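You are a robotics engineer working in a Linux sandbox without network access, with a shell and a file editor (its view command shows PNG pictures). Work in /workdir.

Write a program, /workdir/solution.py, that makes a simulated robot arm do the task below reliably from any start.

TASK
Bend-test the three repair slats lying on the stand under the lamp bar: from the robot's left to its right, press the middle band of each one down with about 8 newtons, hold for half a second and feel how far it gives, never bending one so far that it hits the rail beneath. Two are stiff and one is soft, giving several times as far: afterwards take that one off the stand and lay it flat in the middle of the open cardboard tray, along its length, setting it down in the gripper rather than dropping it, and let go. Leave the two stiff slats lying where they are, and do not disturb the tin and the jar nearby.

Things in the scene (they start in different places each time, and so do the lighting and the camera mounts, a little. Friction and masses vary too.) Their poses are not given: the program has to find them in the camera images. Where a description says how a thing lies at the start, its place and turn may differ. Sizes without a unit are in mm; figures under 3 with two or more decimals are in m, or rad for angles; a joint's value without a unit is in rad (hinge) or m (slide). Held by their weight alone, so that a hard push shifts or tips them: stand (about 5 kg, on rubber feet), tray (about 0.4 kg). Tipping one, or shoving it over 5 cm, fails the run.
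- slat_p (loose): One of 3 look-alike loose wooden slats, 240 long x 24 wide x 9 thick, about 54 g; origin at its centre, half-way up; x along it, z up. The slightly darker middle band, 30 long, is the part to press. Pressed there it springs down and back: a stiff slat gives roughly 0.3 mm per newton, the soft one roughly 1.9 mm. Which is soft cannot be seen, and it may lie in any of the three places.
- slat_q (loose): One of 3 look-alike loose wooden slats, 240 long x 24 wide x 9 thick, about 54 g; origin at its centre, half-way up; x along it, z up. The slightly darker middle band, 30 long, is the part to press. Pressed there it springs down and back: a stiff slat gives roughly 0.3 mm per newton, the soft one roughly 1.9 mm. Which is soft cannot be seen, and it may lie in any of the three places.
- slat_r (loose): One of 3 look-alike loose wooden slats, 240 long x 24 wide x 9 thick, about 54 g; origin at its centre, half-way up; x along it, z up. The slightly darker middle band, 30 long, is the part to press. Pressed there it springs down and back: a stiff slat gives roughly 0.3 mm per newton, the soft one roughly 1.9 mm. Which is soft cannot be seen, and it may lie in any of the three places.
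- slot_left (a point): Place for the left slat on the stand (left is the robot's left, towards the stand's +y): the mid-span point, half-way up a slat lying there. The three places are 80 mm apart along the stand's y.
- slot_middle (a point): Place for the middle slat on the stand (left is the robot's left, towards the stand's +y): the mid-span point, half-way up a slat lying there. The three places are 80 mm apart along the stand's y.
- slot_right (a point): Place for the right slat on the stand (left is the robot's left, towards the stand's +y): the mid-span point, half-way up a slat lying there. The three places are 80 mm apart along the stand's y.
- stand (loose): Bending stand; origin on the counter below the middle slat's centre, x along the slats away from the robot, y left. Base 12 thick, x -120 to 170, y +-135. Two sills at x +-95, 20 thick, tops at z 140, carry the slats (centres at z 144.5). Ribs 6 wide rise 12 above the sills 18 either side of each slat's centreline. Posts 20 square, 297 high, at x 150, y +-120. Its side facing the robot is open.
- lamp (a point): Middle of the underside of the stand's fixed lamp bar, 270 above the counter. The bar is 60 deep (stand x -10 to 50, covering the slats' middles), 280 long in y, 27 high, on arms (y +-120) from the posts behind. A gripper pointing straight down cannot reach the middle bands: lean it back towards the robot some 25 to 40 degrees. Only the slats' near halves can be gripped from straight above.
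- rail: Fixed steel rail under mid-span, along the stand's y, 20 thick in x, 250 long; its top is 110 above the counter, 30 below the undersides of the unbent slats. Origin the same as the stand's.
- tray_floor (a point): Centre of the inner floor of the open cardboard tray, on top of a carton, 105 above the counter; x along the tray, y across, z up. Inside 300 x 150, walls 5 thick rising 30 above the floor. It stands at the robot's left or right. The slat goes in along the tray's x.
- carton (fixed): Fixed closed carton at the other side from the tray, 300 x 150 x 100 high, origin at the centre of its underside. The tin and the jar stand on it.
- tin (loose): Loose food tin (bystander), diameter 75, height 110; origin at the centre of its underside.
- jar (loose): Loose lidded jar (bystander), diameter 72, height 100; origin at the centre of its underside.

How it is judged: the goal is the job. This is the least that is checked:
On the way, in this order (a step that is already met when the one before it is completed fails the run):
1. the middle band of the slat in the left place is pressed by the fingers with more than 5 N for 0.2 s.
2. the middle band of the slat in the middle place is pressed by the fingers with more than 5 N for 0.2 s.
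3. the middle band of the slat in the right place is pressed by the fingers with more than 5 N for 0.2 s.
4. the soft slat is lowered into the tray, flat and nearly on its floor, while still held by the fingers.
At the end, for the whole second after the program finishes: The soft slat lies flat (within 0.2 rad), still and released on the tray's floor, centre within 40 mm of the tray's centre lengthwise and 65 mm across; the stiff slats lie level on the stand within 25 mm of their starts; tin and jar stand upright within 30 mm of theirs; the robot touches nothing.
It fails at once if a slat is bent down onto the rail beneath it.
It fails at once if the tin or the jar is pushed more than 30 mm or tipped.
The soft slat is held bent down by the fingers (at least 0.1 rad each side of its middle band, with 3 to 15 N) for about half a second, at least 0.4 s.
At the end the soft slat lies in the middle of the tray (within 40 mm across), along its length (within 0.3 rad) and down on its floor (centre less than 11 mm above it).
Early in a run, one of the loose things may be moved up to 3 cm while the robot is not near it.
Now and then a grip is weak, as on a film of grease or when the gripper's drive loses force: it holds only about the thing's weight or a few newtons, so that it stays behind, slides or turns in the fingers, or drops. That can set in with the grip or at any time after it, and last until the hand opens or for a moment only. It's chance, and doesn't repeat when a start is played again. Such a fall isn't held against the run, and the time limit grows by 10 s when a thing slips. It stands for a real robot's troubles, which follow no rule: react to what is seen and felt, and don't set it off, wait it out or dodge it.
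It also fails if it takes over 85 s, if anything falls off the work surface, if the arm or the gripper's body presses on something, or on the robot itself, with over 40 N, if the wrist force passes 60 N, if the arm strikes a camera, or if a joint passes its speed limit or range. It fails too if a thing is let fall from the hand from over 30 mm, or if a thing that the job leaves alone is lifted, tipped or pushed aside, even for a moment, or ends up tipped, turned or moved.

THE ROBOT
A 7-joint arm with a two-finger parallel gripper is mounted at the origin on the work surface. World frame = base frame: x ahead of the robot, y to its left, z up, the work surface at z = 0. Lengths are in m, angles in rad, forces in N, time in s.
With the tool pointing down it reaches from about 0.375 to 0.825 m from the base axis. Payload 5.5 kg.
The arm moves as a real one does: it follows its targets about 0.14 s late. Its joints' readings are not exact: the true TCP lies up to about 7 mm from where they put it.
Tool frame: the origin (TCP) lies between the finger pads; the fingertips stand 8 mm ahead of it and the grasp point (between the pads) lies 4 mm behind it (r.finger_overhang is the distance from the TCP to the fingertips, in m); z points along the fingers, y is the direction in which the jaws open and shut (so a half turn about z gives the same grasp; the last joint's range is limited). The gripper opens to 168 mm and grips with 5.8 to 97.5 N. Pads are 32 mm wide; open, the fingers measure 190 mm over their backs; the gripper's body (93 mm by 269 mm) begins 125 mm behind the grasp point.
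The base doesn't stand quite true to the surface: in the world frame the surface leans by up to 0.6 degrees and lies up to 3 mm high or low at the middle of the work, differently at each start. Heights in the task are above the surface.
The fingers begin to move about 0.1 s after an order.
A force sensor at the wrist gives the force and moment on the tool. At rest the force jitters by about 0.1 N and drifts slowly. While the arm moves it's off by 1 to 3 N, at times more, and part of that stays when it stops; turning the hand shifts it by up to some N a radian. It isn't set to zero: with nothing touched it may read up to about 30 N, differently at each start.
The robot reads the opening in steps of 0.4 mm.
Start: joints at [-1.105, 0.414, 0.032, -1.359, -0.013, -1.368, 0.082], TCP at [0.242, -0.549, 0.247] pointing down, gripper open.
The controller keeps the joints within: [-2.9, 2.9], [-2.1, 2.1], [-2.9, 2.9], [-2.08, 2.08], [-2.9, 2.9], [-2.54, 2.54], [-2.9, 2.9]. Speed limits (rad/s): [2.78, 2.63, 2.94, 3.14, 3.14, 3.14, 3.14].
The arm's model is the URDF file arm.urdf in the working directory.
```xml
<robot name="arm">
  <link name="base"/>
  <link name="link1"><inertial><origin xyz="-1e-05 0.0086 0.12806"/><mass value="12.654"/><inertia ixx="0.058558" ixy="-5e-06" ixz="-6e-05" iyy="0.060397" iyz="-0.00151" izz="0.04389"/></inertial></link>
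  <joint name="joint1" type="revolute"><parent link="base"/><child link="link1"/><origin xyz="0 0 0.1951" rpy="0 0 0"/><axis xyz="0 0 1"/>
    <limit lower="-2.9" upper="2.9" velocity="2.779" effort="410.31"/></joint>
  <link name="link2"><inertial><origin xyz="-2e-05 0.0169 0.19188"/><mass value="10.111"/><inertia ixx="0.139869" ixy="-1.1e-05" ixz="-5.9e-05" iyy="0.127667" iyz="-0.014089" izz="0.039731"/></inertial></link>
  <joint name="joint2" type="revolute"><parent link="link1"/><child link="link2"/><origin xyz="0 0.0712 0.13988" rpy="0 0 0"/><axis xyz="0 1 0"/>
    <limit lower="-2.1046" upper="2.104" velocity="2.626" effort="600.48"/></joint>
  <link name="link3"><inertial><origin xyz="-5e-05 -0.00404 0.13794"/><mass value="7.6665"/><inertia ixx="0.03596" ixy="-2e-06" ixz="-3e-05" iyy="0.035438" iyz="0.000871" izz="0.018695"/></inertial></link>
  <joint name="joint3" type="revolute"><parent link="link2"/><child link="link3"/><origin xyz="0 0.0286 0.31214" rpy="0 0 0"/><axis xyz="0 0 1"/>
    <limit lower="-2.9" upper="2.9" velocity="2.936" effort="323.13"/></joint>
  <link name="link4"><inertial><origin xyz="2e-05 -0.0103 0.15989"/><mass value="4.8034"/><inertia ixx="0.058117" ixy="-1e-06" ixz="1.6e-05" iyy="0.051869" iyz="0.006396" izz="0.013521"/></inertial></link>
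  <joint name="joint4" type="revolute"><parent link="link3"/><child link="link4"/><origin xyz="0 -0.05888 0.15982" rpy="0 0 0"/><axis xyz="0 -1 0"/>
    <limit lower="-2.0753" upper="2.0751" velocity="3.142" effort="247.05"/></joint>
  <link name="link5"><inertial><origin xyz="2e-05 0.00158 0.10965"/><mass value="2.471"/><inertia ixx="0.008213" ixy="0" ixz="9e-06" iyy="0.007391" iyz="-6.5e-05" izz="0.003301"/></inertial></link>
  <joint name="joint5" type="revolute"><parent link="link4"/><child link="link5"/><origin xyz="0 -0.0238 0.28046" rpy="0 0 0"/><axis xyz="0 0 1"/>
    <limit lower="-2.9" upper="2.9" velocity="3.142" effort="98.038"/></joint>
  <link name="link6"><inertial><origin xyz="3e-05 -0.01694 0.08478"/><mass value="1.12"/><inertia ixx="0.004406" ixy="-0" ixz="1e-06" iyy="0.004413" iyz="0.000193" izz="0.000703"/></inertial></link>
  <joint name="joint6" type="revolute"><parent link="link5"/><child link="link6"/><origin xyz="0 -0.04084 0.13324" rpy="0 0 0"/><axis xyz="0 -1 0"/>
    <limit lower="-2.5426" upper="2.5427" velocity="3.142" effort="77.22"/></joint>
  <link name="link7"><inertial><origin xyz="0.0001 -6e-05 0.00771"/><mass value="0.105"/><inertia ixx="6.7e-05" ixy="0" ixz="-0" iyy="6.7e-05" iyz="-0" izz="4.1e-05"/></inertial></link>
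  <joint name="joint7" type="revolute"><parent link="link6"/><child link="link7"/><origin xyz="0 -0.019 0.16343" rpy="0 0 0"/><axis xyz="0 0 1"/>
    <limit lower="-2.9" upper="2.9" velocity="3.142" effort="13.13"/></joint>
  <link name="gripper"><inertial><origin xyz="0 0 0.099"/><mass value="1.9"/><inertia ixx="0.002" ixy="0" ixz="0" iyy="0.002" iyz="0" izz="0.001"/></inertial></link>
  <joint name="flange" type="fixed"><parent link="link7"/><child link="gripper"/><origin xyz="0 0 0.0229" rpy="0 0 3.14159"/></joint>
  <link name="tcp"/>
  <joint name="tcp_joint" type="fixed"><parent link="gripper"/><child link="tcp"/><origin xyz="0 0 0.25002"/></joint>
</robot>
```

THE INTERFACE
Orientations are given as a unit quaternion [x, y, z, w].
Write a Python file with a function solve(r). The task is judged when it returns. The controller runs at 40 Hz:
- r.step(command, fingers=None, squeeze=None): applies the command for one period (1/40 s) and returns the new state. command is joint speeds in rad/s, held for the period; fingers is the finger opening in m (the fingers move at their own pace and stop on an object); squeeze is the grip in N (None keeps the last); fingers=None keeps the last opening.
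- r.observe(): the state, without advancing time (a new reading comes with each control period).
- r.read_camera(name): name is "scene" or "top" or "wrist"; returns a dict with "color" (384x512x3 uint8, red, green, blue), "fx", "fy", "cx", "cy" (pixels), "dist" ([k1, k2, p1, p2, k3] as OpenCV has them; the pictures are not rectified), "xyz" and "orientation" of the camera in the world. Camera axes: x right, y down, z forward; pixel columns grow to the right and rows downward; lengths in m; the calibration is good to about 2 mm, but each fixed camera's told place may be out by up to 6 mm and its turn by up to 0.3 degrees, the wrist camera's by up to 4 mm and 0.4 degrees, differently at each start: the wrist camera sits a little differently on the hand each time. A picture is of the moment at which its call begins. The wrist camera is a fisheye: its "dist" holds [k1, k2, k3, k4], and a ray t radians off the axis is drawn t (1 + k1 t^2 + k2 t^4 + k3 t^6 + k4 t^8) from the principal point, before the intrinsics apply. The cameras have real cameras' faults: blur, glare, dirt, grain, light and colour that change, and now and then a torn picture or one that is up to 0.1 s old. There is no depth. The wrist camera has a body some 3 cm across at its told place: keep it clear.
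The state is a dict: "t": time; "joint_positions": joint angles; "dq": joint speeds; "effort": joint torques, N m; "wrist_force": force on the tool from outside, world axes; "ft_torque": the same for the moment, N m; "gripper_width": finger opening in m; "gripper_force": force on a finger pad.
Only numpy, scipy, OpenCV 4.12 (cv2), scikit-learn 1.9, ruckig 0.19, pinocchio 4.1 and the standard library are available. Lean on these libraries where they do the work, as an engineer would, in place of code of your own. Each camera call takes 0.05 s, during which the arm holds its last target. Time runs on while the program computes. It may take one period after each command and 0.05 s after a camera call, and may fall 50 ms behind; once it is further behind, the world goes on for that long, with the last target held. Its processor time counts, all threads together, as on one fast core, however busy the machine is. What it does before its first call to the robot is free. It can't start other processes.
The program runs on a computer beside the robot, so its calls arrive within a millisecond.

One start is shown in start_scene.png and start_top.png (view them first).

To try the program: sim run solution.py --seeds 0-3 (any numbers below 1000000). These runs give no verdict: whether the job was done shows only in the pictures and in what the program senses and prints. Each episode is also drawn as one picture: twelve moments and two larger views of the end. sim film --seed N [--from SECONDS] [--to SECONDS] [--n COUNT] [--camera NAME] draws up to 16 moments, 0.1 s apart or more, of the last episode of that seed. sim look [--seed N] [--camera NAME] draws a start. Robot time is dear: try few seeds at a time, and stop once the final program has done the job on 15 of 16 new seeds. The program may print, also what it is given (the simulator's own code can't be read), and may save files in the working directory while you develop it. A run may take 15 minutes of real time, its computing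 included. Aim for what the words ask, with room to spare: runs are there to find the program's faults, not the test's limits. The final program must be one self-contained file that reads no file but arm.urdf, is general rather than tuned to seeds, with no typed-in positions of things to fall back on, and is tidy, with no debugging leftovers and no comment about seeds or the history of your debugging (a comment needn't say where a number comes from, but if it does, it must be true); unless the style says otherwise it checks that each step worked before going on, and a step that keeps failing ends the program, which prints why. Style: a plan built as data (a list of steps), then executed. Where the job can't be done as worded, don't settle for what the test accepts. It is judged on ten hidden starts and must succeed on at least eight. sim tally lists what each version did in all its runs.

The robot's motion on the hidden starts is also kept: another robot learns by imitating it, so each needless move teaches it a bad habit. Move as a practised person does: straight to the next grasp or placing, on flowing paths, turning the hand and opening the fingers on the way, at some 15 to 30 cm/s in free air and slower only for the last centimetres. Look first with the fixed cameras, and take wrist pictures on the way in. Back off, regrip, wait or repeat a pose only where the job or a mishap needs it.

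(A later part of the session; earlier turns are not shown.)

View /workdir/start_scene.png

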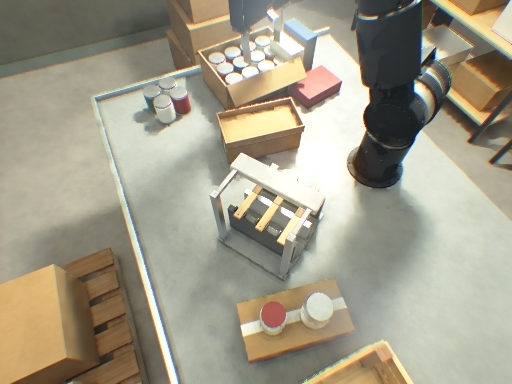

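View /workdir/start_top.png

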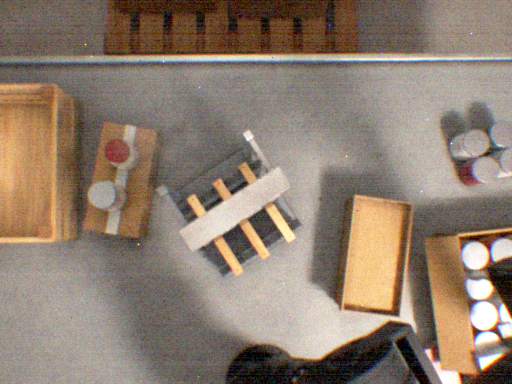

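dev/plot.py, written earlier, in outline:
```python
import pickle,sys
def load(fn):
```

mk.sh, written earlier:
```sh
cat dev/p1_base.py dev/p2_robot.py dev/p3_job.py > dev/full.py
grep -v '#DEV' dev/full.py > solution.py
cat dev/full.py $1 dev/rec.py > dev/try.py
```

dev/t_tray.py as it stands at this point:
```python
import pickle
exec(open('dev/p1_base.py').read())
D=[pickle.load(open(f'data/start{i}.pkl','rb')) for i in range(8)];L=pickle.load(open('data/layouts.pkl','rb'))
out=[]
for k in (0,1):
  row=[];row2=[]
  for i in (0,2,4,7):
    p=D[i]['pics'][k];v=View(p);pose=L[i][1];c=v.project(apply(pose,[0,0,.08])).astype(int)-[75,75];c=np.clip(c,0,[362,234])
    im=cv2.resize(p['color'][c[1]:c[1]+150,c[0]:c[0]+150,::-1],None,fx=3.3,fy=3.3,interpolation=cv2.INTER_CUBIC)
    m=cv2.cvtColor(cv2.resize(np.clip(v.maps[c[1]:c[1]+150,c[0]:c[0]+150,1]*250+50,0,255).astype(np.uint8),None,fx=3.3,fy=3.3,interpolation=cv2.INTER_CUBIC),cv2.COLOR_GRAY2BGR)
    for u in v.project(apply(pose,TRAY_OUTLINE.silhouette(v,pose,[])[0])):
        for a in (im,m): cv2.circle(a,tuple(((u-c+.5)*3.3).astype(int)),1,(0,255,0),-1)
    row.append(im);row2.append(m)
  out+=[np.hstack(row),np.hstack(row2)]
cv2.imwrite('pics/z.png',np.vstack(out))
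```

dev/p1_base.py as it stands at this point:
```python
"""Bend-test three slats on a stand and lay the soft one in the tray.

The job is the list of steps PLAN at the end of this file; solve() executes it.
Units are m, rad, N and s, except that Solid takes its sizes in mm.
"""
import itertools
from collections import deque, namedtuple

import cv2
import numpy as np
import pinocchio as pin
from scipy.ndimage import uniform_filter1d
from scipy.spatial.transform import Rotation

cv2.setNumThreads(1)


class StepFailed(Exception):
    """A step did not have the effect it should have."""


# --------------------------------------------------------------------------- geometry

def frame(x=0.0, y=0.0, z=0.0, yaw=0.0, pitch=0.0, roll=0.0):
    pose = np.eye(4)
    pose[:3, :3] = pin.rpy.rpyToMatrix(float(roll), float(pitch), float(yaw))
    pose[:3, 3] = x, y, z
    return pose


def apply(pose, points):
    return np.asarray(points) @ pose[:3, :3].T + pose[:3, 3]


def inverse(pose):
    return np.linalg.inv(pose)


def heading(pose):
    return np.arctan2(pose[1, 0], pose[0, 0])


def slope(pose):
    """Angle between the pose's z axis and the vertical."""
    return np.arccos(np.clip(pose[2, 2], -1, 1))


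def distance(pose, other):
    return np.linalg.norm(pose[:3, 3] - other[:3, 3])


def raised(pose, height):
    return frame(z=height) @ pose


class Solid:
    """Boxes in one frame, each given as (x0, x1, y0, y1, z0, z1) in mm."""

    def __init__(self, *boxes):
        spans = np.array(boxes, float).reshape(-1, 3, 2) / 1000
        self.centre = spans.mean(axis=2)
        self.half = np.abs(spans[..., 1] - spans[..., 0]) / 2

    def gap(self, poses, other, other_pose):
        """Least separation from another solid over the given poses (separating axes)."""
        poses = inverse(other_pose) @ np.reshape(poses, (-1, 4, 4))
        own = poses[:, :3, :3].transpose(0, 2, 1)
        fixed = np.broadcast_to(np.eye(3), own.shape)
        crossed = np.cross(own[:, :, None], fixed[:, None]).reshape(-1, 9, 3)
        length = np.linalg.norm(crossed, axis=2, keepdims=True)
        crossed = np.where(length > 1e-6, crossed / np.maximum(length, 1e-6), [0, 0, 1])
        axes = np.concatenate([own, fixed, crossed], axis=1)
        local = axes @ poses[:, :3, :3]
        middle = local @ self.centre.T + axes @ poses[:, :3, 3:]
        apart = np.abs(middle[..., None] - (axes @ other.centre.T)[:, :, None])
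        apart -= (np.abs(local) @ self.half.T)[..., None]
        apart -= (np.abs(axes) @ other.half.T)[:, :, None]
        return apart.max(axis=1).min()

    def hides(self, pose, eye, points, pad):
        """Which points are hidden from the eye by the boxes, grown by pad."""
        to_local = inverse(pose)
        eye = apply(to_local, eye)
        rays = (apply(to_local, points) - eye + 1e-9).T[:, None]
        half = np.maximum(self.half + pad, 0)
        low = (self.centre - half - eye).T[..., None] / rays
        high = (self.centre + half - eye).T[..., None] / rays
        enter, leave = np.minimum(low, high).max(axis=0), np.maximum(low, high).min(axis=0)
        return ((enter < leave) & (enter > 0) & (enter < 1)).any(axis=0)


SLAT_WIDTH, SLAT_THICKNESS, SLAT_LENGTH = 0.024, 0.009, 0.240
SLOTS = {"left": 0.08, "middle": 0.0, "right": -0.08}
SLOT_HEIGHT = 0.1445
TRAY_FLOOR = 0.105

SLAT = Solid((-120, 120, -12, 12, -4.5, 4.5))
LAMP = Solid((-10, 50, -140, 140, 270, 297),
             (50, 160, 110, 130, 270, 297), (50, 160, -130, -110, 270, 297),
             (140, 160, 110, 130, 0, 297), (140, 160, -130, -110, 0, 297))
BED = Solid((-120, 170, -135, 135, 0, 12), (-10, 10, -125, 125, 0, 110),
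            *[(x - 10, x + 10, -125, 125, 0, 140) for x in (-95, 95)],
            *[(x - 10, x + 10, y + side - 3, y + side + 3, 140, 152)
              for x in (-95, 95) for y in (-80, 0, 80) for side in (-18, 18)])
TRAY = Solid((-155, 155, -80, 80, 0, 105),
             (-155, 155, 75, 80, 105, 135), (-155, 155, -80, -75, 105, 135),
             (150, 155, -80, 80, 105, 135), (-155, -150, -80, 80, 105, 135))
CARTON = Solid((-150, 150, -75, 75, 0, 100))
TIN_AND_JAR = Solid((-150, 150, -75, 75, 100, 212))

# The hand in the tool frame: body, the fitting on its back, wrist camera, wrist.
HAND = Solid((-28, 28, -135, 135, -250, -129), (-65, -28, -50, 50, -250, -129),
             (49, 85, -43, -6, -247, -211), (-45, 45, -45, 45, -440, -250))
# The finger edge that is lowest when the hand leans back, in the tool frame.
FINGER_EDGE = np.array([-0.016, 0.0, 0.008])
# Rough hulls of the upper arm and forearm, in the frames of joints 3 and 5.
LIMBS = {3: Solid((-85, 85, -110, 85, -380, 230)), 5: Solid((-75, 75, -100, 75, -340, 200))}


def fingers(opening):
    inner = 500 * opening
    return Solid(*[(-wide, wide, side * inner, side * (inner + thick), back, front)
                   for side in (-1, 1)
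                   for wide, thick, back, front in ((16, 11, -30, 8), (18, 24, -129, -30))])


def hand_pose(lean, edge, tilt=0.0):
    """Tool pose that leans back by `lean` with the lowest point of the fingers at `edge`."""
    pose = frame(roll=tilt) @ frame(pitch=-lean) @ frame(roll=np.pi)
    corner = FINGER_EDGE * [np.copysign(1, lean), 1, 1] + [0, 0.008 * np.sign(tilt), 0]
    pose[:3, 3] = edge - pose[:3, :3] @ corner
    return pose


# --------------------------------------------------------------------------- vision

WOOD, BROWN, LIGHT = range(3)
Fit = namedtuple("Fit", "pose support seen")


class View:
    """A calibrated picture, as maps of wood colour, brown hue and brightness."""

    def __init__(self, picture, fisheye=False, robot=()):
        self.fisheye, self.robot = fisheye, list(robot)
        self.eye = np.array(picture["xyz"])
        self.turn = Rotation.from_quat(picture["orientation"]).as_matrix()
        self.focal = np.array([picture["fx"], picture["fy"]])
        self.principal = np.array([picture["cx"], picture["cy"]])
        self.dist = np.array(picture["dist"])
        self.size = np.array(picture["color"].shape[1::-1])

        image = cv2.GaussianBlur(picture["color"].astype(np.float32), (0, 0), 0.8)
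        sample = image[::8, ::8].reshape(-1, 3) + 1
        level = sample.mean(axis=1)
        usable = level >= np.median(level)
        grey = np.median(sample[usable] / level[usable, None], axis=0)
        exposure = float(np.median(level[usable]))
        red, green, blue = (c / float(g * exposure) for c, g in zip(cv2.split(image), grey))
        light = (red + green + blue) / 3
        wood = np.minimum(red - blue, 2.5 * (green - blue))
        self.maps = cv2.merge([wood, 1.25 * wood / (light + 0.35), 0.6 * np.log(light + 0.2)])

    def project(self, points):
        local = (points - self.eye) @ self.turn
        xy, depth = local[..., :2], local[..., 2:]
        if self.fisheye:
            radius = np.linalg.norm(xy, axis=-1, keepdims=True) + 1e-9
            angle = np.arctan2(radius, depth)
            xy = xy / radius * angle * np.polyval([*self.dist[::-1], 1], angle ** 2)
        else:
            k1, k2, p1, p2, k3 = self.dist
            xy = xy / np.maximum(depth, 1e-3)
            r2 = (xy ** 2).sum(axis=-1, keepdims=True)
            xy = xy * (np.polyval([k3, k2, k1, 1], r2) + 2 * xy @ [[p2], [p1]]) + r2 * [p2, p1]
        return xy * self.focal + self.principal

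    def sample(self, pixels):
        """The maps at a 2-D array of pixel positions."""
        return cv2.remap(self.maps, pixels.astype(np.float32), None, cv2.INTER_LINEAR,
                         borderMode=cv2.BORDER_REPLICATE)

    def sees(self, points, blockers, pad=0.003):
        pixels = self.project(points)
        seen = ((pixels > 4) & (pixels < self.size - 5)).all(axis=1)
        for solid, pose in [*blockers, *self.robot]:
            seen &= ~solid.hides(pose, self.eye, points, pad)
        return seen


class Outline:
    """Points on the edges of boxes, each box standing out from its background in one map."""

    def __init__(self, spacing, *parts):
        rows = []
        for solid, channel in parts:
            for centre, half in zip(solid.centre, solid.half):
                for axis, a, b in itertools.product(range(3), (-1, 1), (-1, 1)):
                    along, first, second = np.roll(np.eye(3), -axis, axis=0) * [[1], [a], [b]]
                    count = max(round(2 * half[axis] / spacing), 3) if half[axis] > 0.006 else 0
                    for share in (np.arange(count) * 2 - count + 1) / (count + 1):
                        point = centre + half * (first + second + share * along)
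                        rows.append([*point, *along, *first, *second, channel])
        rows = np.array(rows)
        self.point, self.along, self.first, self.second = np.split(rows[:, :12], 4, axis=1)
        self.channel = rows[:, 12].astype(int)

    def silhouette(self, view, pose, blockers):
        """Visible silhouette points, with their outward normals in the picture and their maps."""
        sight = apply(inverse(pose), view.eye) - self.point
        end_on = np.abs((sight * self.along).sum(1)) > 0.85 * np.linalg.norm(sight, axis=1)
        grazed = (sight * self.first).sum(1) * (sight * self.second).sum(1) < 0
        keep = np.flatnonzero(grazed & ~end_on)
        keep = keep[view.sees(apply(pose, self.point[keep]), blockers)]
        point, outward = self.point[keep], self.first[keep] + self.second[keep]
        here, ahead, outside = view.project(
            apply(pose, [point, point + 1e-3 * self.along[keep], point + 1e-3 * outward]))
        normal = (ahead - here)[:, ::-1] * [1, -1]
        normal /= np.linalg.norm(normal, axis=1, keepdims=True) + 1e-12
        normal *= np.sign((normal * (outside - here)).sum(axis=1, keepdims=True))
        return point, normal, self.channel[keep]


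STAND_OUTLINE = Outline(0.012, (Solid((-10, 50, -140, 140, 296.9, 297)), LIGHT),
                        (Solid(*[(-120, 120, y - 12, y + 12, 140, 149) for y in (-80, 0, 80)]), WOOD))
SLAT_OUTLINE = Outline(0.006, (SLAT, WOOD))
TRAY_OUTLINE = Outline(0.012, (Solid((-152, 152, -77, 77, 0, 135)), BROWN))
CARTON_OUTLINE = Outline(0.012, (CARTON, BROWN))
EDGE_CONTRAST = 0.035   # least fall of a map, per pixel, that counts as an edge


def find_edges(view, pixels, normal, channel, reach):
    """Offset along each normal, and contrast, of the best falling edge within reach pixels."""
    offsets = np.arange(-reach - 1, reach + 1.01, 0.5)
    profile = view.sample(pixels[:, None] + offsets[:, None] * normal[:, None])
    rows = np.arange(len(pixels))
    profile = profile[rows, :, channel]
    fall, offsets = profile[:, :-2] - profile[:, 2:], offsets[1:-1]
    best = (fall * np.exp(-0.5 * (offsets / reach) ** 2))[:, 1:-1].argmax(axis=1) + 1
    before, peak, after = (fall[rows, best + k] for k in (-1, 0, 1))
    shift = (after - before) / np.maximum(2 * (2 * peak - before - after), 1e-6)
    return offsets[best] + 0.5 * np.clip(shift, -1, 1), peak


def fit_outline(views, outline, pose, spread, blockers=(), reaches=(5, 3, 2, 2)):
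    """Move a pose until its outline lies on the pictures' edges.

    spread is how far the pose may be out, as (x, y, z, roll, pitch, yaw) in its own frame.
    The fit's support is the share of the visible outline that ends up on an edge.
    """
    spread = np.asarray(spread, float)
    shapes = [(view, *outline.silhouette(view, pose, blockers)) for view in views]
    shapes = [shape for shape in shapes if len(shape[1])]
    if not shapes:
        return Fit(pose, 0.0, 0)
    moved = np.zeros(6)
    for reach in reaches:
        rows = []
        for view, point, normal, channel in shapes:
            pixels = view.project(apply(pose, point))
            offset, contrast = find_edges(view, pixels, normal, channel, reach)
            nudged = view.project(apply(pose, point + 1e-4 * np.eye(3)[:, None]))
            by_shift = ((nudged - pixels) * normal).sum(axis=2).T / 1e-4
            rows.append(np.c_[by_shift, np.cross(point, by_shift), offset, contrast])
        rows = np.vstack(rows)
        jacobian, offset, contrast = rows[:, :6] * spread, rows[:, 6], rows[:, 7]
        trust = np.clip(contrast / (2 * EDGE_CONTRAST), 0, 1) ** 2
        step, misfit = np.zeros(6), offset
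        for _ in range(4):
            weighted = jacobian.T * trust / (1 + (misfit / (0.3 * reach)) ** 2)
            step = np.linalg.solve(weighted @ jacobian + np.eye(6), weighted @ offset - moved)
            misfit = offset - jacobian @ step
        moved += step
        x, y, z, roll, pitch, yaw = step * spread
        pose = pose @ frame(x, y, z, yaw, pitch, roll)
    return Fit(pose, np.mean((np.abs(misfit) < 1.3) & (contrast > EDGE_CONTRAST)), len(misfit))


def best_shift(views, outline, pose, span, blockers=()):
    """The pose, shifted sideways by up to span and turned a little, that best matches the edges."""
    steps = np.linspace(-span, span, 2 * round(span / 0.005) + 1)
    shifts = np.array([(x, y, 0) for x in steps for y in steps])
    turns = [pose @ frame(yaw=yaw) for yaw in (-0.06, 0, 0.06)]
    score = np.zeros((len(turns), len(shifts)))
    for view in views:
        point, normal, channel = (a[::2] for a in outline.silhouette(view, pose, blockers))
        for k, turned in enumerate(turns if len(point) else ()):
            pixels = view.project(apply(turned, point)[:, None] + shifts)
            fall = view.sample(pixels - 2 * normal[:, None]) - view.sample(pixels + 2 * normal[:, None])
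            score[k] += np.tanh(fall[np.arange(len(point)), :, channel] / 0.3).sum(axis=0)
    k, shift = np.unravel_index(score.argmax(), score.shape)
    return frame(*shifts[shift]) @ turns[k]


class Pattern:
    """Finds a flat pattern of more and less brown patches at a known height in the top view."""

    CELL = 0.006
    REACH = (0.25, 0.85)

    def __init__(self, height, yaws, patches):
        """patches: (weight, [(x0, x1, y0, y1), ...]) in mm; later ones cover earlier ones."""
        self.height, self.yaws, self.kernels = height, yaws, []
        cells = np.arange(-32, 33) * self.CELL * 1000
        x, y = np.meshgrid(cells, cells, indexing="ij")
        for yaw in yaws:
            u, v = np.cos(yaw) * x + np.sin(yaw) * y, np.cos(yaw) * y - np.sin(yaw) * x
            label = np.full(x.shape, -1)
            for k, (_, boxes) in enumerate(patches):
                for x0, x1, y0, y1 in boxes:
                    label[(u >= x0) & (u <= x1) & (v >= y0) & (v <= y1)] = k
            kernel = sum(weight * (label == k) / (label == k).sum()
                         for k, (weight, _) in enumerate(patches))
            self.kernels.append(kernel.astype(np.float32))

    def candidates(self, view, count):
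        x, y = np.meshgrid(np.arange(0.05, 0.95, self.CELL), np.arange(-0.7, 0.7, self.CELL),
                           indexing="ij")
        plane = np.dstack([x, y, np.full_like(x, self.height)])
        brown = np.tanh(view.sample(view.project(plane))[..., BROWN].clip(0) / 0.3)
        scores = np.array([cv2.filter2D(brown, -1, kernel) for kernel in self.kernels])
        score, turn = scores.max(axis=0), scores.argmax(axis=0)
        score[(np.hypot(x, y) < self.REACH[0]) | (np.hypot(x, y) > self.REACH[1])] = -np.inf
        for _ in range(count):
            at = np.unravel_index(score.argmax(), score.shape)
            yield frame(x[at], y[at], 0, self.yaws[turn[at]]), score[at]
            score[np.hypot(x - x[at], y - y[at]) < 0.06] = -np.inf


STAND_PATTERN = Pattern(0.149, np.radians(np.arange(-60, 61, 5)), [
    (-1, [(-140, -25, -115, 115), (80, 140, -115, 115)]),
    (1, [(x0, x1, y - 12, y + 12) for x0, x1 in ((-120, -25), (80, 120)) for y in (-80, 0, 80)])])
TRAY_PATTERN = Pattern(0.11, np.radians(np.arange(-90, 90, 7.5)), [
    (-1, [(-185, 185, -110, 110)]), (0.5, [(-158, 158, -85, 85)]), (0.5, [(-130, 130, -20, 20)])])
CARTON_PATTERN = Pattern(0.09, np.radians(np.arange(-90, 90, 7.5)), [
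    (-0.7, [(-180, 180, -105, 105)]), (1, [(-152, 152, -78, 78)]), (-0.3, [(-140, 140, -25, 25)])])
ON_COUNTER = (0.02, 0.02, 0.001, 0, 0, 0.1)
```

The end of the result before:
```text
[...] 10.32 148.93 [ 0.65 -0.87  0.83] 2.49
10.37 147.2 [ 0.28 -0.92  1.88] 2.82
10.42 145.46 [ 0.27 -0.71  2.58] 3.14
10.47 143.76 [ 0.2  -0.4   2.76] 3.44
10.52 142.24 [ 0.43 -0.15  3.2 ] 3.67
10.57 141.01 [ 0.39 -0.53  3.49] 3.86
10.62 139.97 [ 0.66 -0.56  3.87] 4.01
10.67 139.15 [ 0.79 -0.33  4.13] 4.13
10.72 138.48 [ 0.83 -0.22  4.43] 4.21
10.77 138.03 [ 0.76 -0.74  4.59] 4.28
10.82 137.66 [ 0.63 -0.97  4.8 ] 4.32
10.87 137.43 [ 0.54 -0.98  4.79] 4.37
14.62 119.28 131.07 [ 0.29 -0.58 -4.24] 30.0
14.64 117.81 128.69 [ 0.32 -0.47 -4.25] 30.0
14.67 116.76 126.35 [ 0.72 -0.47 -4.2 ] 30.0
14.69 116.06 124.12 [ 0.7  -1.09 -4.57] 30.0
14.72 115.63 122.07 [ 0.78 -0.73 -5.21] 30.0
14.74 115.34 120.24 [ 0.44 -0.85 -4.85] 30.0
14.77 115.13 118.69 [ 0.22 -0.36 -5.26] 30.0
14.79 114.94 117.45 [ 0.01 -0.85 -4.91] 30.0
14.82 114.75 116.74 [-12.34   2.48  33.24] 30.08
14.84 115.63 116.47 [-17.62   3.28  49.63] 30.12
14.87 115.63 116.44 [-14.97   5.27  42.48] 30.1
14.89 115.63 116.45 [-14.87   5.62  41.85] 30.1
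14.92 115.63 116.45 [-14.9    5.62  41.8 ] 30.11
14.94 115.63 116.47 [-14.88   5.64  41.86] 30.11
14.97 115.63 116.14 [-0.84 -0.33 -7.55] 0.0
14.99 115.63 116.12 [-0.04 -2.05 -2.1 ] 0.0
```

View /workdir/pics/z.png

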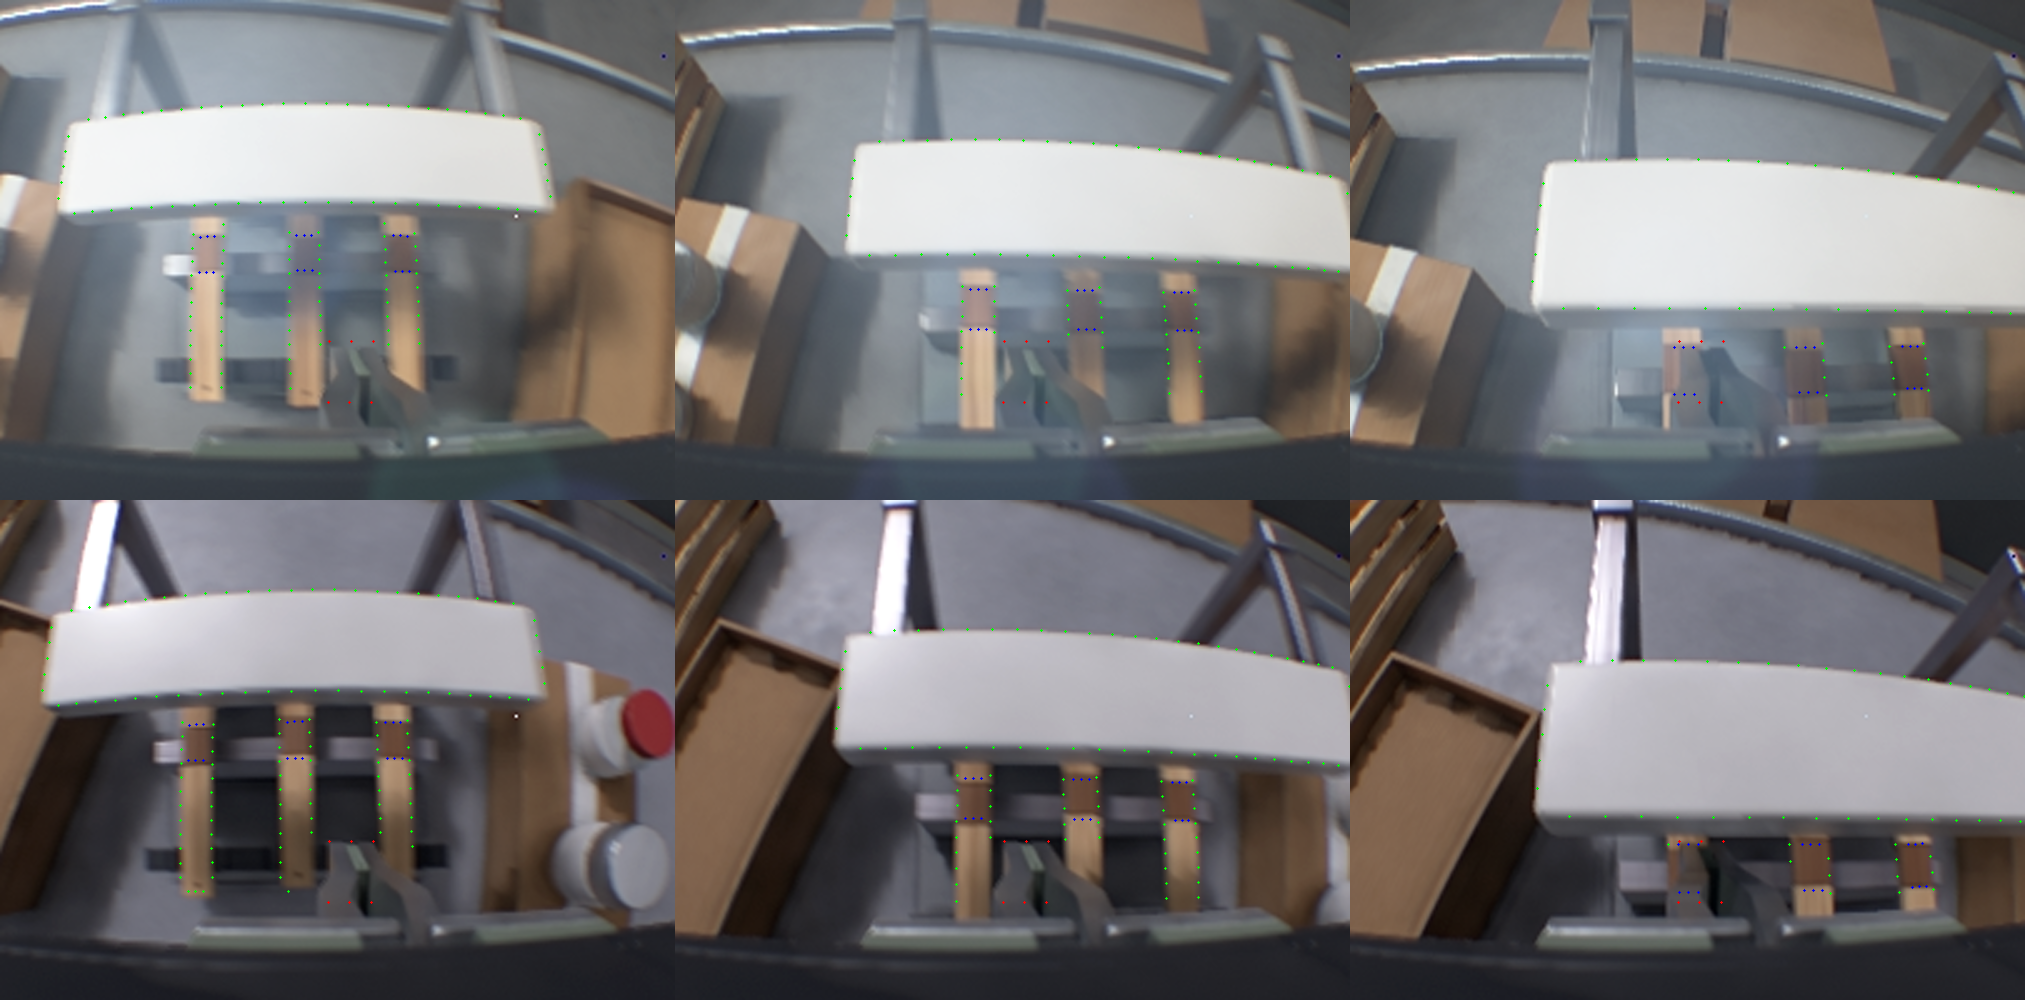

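```bash
cd /workdir; cat > dev/t_pad.py <<'E'
from plot import *
np.set_printoptions(precision=2,suppress=True,linewidth=200)
D=[pickle.load(open(f'data/start{i}.pkl','rb')) for i in range(8)]
rows=[]
for d in D:
  w=d['state']['gripper_width']*500;tool=arm.tool(d['state']['joint_positions'])
  O=Outline(.003,(Solid((-16,16,w,w+2,-16,8),(-16,16,-w-2,-w,-16,8)),0))
  for k in (2,5):
    p=d['pics'][k];v=View(p,True)
    im=cv2.GaussianBlur(p['color'].astype(np.float32),(0,0),.8);R,G,B=cv2.split(im)
    v.maps[...,0]=5*(G-(R+B)/2)/((R+G+B)/3+25)
    f=fit_outline([v],O,tool,(.004,.004,.003,0,0,0),(),(4,3,2,2));print((inverse(tool)@f.pose)[:3,3]*1e3,round(f.support,2),end='  ')
  print()
  a=cv2.resize(np.uint8(255*(p['color'][195:260,170:370,::-1]/255)**.7),None,fx=4.5,fy=4.5,interpolation=cv2.INTER_CUBIC);b=cv2.cvtColor(cv2.resize(np.clip(v.maps[195:260,170:370,0]*200+80,0,255).astype(np.uint8),None,fx=4.5,fy=4.5,interpolation=cv2.INTER_CUBIC),cv2.COLOR_GRAY2BGR)
  for u in v.project(apply(f.pose,O.silhouette(v,f.pose,[])[0])):
    for im in (a,b): cv2.circle(im,tuple(((u-[170,195]+.5)*4.5).astype(int)),1,(0,0,255),-1)
  rows.append(np.hstack([a,b]))
cv2.imwrite('pics/z.png',np.vstack(rows))
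E
python3 dev/t_pad.py
```

View /workdir/pics/z.png

```text
[ 2.7  -1.3  -4.14] 0.59  [ 2.68 -1.42 -3.54] 0.54  
[ 2.49 -3.68 -3.06] 0.46  [ 2.59 -3.72 -3.61] 0.5  
[ 0.49 -0.84  0.59] 0.26  [ 0.71 -0.91  0.41] 0.24  
[ 3.63 -1.21 -6.94] 0.48  [ 3.54 -1.17 -6.87] 0.5  
[3.79 0.15 0.2 ] 0.52  [3.95 0.02 0.15] 0.5  
[ 6.22 -0.29 -2.98] 0.54  [ 5.95 -1.07 -0.27] 0.46  
[ 2.83  0.78 -1.23] 0.54  [ 0.21 -0.39  0.75] 0.59  
[ 3.49 -1.41 -7.56] 0.46  [ 3.45 -1.38 -7.56] 0.46
```

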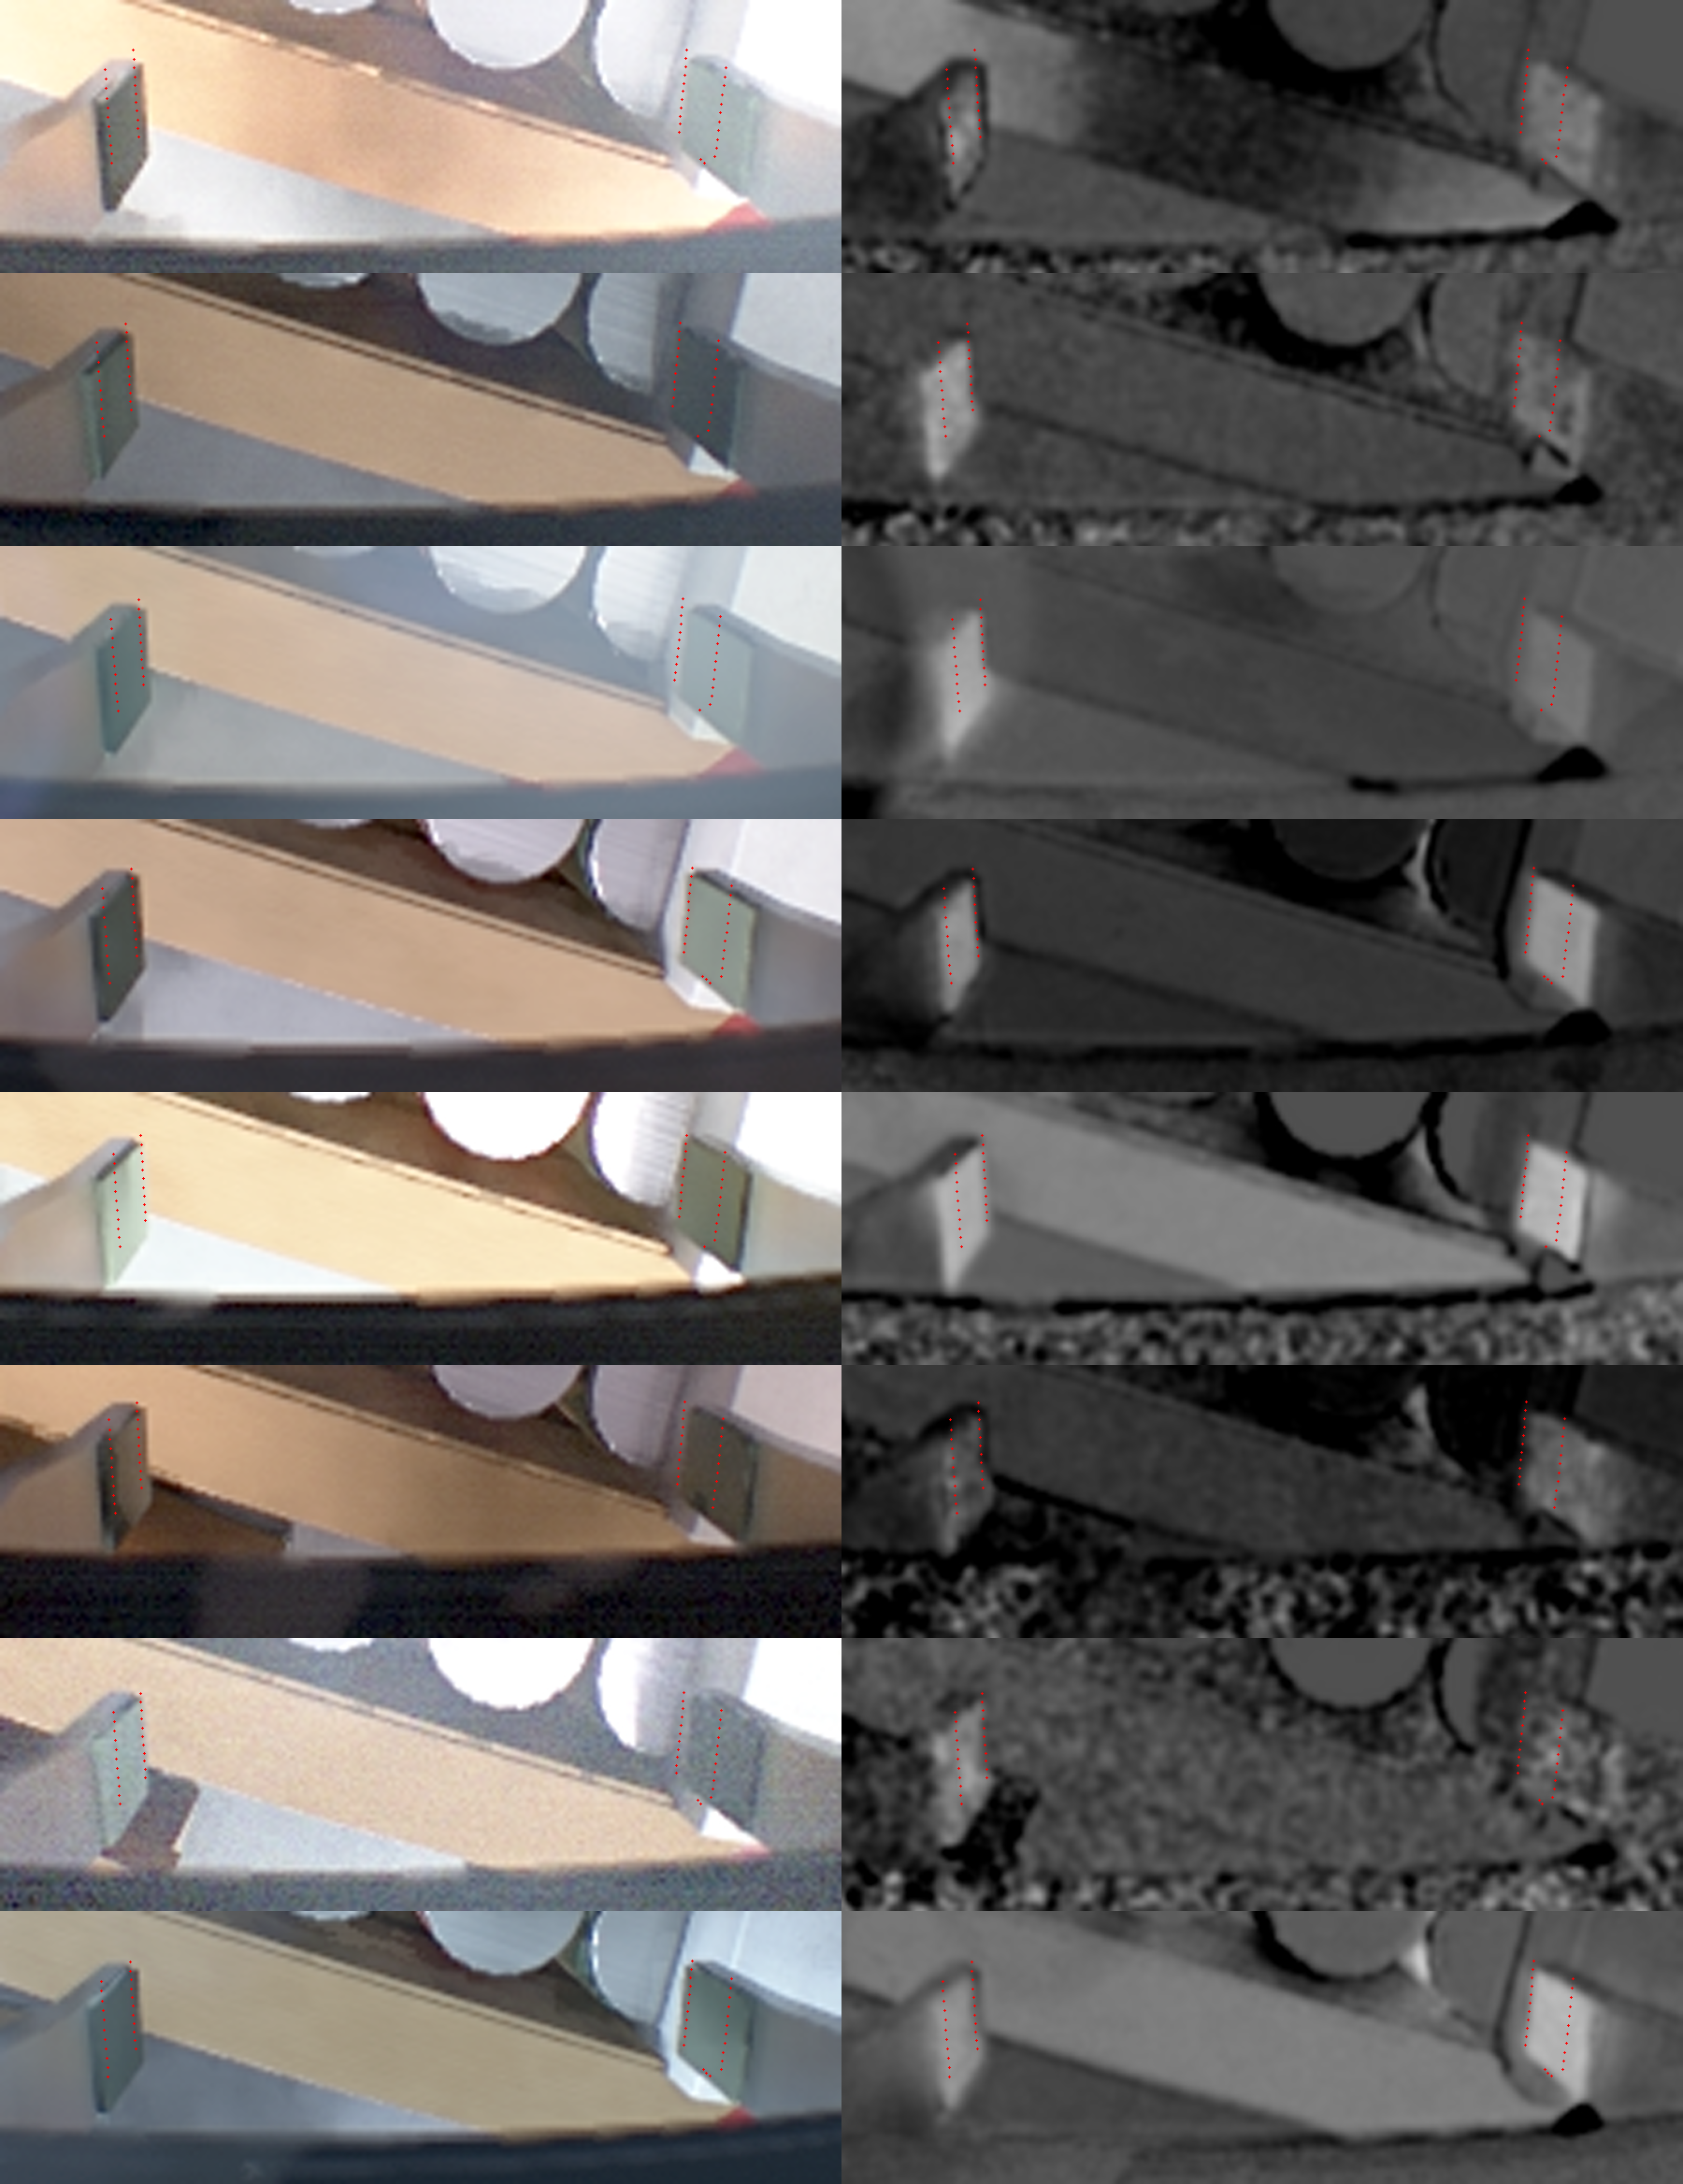

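```bash
cd /workdir; python3 - <<'E'
s=open('dev/p1_base.py').read()
s=s.replace("""        end_on = np.abs((sight * self.along).sum(1)) > 0.85 * np.linalg.norm(sight, axis=1)
""","""        end_on = np.abs((sight * self.along).sum(1)) > self.steepest * np.linalg.norm(sight, axis=1)
""")
s=s.replace("""    def __init__(self, spacing, *parts):
        rows = []""","""    def __init__(self, spacing, *parts, steepest=0.85):
        \"\"\"Edges that point at the camera, with a cosine above steepest, are left out.\"\"\"
        self.steepest, rows = steepest, []""")
s=s.replace("WOOD, BROWN, LIGHT = range(3)","WOOD, BROWN, LIGHT, GREEN = range(4)")
s=s.replace("""        self.maps = cv2.merge([wood, 1.25 * wood / (light + 0.35), 0.6 * np.log(light + 0.2)])
""","""        self.maps = cv2.merge([wood, 1.25 * wood / (light + 0.35), 0.6 * np.log(light + 0.2),
                               4 * (2 * green - red - blue) / (light + 0.35)])
""")
s=s.replace("as maps of wood colour, brown hue and brightness.","as maps of wood colour, brown hue, brightness and green hue.")
open('dev/p1_base.py','w').write(s)
s=open('dev/t_pad.py').read()
s=s.replace("O=Outline(.003,(Solid((-16,16,w,w+2,-16,8),(-16,16,-w-2,-w,-16,8)),0))","O=Outline(.003,(Solid((-16,16,w,w+1,-35,8),(-16,16,-w-1,-w,-35,8)),GREEN),steepest=1)")
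s=s.replace("    v.maps[...,0]=5*(G-(R+B)/2)/((R+G+B)/3+25)\n","").replace("170:370,0]*200","170:370,3]*120").replace("(4,3,2,2)","(5,4,3,2,2)")
open('dev/t_pad.py','w').write(s)
E
sh dev/mk.sh; python3 dev/t_pad.py
```

View /workdir/pics/z.png

```text
[-2.68 -1.22 -4.9 ] 0.65  [-3.26  0.7  -2.36] 0.58  
[-3.24 -3.12 -6.17] 0.82  [-3.01 -3.21 -5.74] 0.85  
[-4.47 -0.29 -2.79] 0.8  [-4.49 -0.24 -2.88] 0.76  
[-1.11 -0.75 -5.5 ] 0.66  [-1.19 -0.41 -4.79] 0.67  
[ 0.41 -0.74  1.25] 0.75  [ 0.38 -0.81  1.09] 0.73  
[1.15 0.75 0.34] 0.74  [ 1.28  0.26 -1.55] 0.73  
[-1.27  1.23 -5.12] 0.59  [-2.56  0.35 -2.92] 0.66  
[-0.99 -1.21 -4.63] 0.84  [-0.97 -1.11 -4.27] 0.8
```

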